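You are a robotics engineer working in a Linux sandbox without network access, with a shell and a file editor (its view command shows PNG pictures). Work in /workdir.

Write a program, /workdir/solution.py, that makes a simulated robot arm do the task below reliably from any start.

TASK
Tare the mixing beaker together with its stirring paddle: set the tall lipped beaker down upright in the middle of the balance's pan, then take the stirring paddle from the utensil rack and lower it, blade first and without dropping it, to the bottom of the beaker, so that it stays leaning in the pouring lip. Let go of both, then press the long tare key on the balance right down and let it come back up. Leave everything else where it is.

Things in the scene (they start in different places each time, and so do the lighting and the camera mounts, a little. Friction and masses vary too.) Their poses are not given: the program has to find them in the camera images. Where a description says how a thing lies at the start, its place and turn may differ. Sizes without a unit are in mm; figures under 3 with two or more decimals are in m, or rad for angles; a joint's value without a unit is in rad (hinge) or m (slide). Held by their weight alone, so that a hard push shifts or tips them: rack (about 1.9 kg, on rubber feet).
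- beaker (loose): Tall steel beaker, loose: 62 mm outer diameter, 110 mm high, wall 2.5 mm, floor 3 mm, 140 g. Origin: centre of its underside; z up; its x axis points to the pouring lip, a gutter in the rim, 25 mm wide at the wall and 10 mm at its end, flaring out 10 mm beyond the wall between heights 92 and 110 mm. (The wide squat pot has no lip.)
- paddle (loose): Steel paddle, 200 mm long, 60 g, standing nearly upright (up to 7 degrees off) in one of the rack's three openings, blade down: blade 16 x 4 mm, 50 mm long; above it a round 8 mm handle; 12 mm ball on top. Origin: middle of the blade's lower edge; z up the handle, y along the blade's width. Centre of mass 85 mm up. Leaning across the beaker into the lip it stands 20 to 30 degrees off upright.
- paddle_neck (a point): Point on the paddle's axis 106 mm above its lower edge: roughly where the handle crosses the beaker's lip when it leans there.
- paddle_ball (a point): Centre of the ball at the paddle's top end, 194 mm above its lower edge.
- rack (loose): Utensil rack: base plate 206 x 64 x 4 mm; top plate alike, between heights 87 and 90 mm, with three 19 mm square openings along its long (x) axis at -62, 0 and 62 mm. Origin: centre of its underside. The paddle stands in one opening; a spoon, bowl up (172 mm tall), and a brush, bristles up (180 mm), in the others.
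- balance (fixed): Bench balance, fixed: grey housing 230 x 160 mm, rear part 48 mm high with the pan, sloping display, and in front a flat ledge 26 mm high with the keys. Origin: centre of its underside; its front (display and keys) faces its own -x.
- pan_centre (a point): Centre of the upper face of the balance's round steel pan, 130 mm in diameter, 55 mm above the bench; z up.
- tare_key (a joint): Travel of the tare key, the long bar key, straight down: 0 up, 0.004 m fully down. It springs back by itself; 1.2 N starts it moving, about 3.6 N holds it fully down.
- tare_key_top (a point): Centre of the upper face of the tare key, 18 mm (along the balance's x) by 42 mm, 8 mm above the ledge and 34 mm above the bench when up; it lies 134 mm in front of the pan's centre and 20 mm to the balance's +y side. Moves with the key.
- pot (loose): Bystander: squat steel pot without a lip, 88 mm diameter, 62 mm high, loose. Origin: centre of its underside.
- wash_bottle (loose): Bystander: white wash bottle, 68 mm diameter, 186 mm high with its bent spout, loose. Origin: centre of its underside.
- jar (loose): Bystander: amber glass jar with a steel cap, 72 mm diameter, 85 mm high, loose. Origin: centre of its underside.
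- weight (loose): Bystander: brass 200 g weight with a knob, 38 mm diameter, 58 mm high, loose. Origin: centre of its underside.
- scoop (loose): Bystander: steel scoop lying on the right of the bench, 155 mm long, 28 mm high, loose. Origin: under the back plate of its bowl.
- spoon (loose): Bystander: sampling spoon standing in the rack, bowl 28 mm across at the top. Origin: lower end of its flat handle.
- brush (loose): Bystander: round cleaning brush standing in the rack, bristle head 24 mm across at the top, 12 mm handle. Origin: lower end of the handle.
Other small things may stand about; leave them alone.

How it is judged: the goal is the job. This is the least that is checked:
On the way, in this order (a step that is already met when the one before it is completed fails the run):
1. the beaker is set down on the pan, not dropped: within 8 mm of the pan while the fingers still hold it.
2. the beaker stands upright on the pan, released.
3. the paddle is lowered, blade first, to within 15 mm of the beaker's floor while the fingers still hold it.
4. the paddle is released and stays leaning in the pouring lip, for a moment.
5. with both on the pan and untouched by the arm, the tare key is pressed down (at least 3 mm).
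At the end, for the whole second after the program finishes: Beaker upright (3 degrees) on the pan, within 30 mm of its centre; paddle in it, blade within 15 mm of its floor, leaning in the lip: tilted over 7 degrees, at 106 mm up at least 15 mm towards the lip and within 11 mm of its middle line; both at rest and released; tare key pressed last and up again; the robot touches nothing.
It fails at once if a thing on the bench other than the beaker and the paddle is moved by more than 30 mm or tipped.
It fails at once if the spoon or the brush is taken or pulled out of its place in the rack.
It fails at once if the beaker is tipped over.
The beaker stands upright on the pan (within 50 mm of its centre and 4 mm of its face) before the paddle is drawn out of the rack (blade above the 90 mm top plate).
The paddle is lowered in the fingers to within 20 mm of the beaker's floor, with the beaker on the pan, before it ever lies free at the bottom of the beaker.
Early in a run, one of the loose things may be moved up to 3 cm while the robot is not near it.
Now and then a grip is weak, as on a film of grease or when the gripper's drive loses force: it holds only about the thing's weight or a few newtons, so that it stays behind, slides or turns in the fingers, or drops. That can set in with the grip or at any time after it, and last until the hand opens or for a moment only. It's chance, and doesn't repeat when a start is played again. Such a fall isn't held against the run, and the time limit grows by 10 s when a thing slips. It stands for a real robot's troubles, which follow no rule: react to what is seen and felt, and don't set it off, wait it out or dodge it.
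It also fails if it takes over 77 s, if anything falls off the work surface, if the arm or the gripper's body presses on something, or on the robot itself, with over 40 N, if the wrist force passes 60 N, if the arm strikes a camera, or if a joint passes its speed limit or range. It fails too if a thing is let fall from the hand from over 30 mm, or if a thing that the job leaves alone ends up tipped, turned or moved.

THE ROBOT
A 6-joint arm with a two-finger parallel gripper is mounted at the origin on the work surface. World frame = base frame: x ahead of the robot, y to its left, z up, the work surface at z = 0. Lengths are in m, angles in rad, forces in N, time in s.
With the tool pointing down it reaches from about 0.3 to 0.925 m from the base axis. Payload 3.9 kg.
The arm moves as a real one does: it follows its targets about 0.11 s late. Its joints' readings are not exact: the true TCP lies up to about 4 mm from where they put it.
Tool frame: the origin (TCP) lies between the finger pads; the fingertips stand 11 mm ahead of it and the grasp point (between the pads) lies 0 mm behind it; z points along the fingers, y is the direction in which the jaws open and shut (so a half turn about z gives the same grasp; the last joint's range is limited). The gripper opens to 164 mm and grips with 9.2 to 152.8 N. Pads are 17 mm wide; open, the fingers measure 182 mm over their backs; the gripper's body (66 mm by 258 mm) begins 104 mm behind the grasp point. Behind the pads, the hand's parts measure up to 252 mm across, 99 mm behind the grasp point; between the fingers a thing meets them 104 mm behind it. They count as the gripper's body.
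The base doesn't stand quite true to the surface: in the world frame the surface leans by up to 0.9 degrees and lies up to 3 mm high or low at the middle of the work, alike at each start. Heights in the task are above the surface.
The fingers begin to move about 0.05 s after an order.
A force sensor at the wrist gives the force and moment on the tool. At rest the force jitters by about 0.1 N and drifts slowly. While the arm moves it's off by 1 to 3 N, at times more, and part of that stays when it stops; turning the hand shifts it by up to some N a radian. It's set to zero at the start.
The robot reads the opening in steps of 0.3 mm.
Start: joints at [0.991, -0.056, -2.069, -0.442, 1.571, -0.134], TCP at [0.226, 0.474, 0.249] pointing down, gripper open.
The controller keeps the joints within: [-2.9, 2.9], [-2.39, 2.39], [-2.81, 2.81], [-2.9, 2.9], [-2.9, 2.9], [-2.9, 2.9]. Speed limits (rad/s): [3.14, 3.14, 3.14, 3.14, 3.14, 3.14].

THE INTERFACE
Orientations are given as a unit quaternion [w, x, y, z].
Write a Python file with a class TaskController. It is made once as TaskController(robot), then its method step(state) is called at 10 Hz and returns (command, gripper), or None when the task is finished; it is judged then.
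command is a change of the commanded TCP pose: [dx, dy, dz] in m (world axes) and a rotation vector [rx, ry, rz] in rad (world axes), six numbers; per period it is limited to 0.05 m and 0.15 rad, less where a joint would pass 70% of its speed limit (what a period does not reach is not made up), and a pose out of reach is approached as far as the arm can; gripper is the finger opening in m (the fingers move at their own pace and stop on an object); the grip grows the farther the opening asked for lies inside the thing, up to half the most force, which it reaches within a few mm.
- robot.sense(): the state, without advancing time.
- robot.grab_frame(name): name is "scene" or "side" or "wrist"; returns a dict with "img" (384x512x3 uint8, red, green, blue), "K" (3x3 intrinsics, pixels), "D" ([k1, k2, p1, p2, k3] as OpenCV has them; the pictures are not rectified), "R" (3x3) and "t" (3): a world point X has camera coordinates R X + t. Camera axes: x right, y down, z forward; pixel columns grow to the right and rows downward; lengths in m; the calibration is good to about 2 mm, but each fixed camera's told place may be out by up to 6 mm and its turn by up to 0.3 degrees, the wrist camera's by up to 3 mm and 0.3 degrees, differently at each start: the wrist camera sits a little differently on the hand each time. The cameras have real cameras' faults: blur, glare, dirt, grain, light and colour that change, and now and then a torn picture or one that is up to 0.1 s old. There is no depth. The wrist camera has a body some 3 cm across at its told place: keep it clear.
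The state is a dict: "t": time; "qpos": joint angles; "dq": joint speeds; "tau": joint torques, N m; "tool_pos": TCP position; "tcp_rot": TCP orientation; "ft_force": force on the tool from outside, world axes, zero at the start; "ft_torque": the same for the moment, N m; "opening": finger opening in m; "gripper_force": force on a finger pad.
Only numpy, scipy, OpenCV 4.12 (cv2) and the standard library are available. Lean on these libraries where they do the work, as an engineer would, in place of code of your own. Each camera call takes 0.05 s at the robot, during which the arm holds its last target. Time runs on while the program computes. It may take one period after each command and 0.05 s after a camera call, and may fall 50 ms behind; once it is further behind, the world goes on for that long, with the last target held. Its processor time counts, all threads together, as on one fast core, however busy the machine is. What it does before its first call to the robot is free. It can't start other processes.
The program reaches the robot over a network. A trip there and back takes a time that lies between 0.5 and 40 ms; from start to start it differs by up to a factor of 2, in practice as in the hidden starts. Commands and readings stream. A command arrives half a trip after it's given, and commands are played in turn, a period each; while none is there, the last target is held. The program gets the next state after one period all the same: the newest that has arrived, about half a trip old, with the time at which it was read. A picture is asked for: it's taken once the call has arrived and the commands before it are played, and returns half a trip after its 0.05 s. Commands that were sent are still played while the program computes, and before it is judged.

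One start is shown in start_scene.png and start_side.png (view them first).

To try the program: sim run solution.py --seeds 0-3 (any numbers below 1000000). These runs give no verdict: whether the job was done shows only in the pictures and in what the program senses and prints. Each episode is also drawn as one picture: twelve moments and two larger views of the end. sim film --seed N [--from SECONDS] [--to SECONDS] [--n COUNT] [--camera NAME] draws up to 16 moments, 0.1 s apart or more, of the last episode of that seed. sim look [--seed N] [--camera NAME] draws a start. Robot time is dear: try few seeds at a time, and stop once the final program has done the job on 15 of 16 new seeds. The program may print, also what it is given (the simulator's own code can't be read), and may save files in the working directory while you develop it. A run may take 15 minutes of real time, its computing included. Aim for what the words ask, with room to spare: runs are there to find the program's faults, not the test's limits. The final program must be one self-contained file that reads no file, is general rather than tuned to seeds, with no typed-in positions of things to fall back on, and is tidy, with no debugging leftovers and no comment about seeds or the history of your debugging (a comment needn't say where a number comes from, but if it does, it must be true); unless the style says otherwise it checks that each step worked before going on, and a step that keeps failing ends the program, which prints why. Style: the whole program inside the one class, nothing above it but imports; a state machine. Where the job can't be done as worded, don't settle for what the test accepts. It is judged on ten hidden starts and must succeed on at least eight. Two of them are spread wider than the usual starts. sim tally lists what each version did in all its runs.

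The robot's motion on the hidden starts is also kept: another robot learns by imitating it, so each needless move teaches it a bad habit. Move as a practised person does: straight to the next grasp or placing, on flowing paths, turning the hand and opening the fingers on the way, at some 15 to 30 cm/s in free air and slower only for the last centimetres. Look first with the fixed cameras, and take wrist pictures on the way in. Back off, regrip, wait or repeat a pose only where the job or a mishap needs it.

View /workdir/start_scene.png

View /workdir/start_side.png

```bash
cd /workdir; ls -la; sim --help; sim run --help; sim look --help; sim film --help; nproc; python3 -c "import matplotlib; print(matplotlib.__version__)"; python3 -V
```

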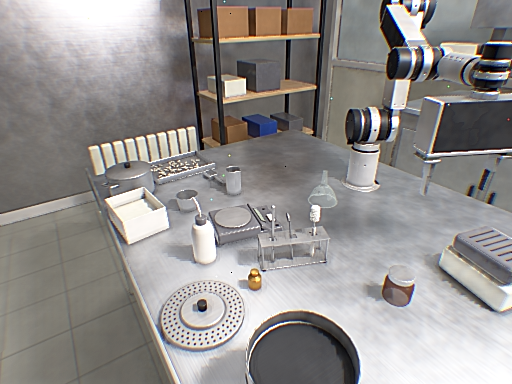

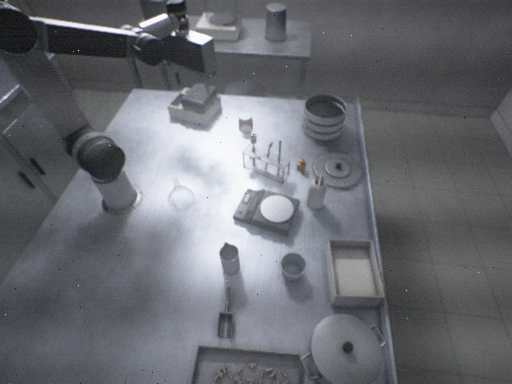

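```text
total 596
drwxr-xr-x  3 agent agent   4096 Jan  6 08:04 .
drwxr-xr-x 23 root  root    4096 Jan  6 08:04 ..
drwxr-xr-x  2 agent agent   4096 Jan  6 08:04 pics
-rw-r--r--  1 agent agent 294909 Jan  1  1970 start_scene.png
-rw-r--r--  1 agent agent 299043 Jan  1  1970 start_side.png
usage: sim [-h] {run,look,film,tally} ...

positional arguments:
  {run,look,film,tally}

options:
  -h, --help            show this help message and exit
usage: sim run [-h] [--seeds SEEDS] [--film] program

positional arguments:
  program

options:
  -h, --help     show this help message and exit
  --seeds SEEDS
  --film
usage: sim look [-h] [--seed SEED] [--camera CAMERA]

options:
  -h, --help       show this help message and exit
  --seed SEED
  --camera CAMERA
usage: sim film [-h] [--seed SEED] [--from START] [--to STOP] [--n N]
                [--camera CAMERA]

options:
  -h, --help       show this help message and exit
  --seed SEED
  --from START
  --to STOP
  --n N
  --camera CAMERA
4
Python 3.13.15
Traceback (most recent call last):
  File "<string>", line 1, in <module>
    import matplotlib; print(matplotlib.__version__)
    ^^^^^^^^^^^^^^^^^
ModuleNotFoundError: No module named 'matplotlib'
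```

```bash
cd /workdir; for s in 1 2; do sim look --seed $s; done; sim look --seed 1 --camera wrist; ls pics; pip list 2>/dev/null; sim tally
```

```text
picture: /workdir/pics/look_1.png
picture: /workdir/pics/look_2.png
picture: /workdir/pics/look_3.png
look_1.png
look_2.png
look_3.png
no runs yet
```

View /workdir/pics/look_1.png

View /workdir/pics/look_2.png

View /workdir/pics/look_3.png

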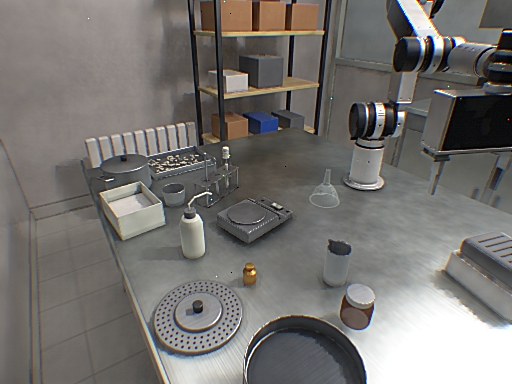

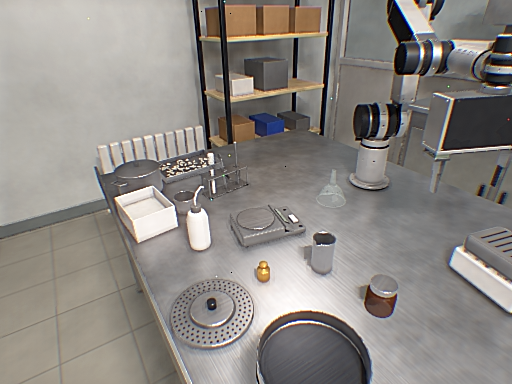

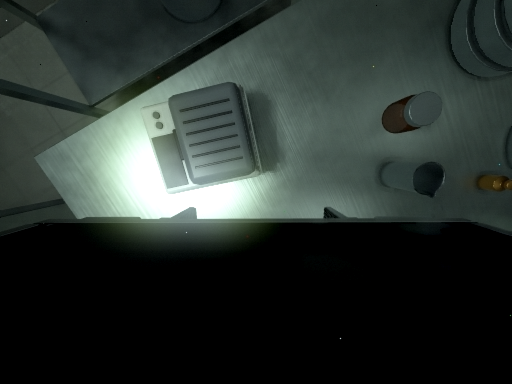

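```bash
cd /workdir; mkdir -p dev data; cat > dev/grab.py <<'E'
import numpy as np, pickle, os, glob, time
class TaskController:
    def __init__(s, robot):
        s.r=robot
    def step(s, st):
        out={'st':st,'f':[]}
        for k in range(3):
          for n in ('scene','side','wrist'):
            f=s.r.grab_frame(n); f['name']=n; out['f'].append(f)
        i=len(glob.glob('/workdir/data/g_*.pkl'))
        tag='%08d'%(abs(hash(out['f'][0]['t'].tobytes()))%10**8)
        pickle.dump(out,open('/workdir/data/g_%s.pkl'%tag,'wb'))
        print(tag, os.getcwd(), st)
        for f in out['f'][:3]: print({k:v for k,v in f.items() if k!='img'}, -f['R'].T@f['t'])
        return None
E
time sim run dev/grab.py --seeds 0-1; ls data pics
```

```text
seed 0: ran (1.8 s)
  peaks (forces smoothed over 0.04 s; joint_speed as a share of its limit): {'wrist_N': 0.05, 'joint_speed': 0.0}
  printed:
    31186413 /workdir {'t': 0.0, 'qpos': array([ 0.99079213, -0.05623603, -2.06953637, -0.44137786,  1.57079202,
           -0.13420697]), 'dq': array([ 0.00055152, -0.00090993, -0.00099695, -0.00123214, -0.00057143,
            0.00016432]), 'tau': array([ 4.44769886e-01, -3.13334746e+01,  2.94709116e+01, -7.82357548e+00,
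            4.82618425e-02,  1.69408853e-02]), 'tool_pos': array([0.2261675 , 0.47335016, 0.24902585]), 'tcp_rot': array([ 2.35816610e-04,  8.45924605e-01,  5.33302209e-01, -5.11326034e-04]), 'ft_force': array([0., 0., 0.]), 'ft_torque': array([-3.36451596e-05, -4.73398144e-04,  2.86363461e-04]), 'gripper_force': 0.0, 'opening': 0.164154}
    {'K': array([[314.064,   0.   , 254.132],
           [  0.   , 313.624, 191.652],
           [  0.   ,   0.   ,   1.   ]]), 'D': array([-0.05533,  0.06123, -0.00026,  0.00124, -0.02078]), 'R': array([[-0.85259919,  0.52253494, -0.00564388],
           [ 0.26766301,  0.42740802, -0.86352701],
           [-0.44881079, -0.73775309, -0.50427101]]), 't': array([ 0.4865756 , -0.04507623,  1.39936054]), 'name': 'scene'} [1.05496732 0.79739576 0.66947858]
    {'K': array([[312.232,   0.   , 260.212],
           [  0.   , 311.792, 192.116],
           [  0.   ,   0.   ,   1.   ]]), 'D': array([-0.05142,  0.05872, -0.00047,  0.00085, -0.01933]), 'R': array([[ 0.9927231 ,  0.11898958,  0.0185021 ],
           [ 0.10347431, -0.76430959, -0.63649346],
           [-0.06159476,  0.63377625, -0.77106015]]), 't': array([-0.58324276,  0.01665501,  1.28322393]), 'name': 'side'} [ 0.65631506 -0.73114745  1.01083485]
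    {'K': array([[185.96481054,   0.        , 263.02817133],
           [  0.        , 185.89522241, 195.24510708],
           [  0.        ,   0.        ,   1.        ]]), 'D': array([0., 0., 0., 0., 0.]), 'R': array([[ 9.01879462e-01, -4.31987702e-01, -2.49355341e-04],
           [-4.23857503e-01, -8.85016860e-01,  1.92587575e-01],
           [-8.34161477e-02, -1.73585088e-01, -9.81279758e-01]]), 't': array([-0.00218181,  0.48842396,  0.57625326]), 'name': 'wrist'} [0.25705872 0.5313499  0.47140073]
seed 1: ran (1.78 s)
  peaks (forces smoothed over 0.04 s; joint_speed as a share of its limit): {'wrist_N': 0.05, 'joint_speed': 0.0}
  printed:
    31075781 /workdir {'t': 0.0, 'qpos': array([ 0.99079534, -0.05623309, -2.06954084, -0.44138105,  1.57079292,
           -0.13419849]), 'dq': array([-0.00015224, -0.00041382, -0.00084685, -0.00085094,  0.00138693,
            0.00105231]), 'tau': array([  0.45387084, -31.38850807,  29.49168313,  -7.81734288,
             0.09463829,   0.03923574]), 'tool_pos': array([0.22616514, 0.47335009, 0.24902261]), 'tcp_rot': array([ 2.36283234e-04,  8.45926009e-01,  5.33299979e-01, -5.13429638e-04]), 'ft_force': array([0., 0., 0.]), 'ft_torque': array([0.00548695, 0.00365776, 0.00206754]), 'gripper_force': 0.0, 'opening': 0.164154}
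    {'K': array([[314.064,   0.   , 254.132],
           [  0.   , 313.624, 191.652],
           [  0.   ,   0.   ,   1.   ]]), 'D': array([-0.05533,  0.06123, -0.00026,  0.00124, -0.02078]), 'R': array([[-0.84238659,  0.53881736, -0.00779026],
           [ 0.27062956,  0.41051236, -0.87076934],
           [-0.46598763, -0.73563269, -0.49163001]]), 't': array([ 0.47838924, -0.05521576,  1.37419897]), 'name': 'scene'} [1.05829143 0.77580802 0.63124404]
    {'K': array([[312.232,   0.   , 260.212],
           [  0.   , 311.792, 192.116],
           [  0.   ,   0.   ,   1.   ]]), 'D': array([-0.05142,  0.05872, -0.00047,  0.00085, -0.01933]), 'R': array([[ 0.99576248,  0.09181967, -0.00512267],
           [ 0.06821933, -0.77488198, -0.62841391],
           [-0.06167022,  0.62540152, -0.77786228]]), 't': array([-0.58184033,  0.04410836,  1.28614395]), 'name': 'side'} [ 0.65568251 -0.71675322  1.02518059]
    {'K': array([[185.96481054,   0.        , 263.02817133],
           [  0.        , 185.89522241, 195.24510708],
           [  0.        ,   0.        ,   1.        ]]), 'D': array([0., 0., 0., 0., 0.]), 'R': array([[ 9.01879259e-01, -4.31988125e-01, -2.49701274e-04],
           [-4.23857698e-01, -8.85016355e-01,  1.92589467e-01],
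           [-8.34173524e-02, -1.73586608e-01, -9.81279387e-01]]), 't': array([-0.00218118,  0.48842384,  0.57625179]), 'name': 'wrist'} [0.25705877 0.53135043 0.47139817]
2 run
data:
g_31075781.pkl
g_31186413.pkl

pics:
look_1.png
look_2.png
look_3.png

real	0m15.965s
user	0m0.056s
sys	0m0.020s
```

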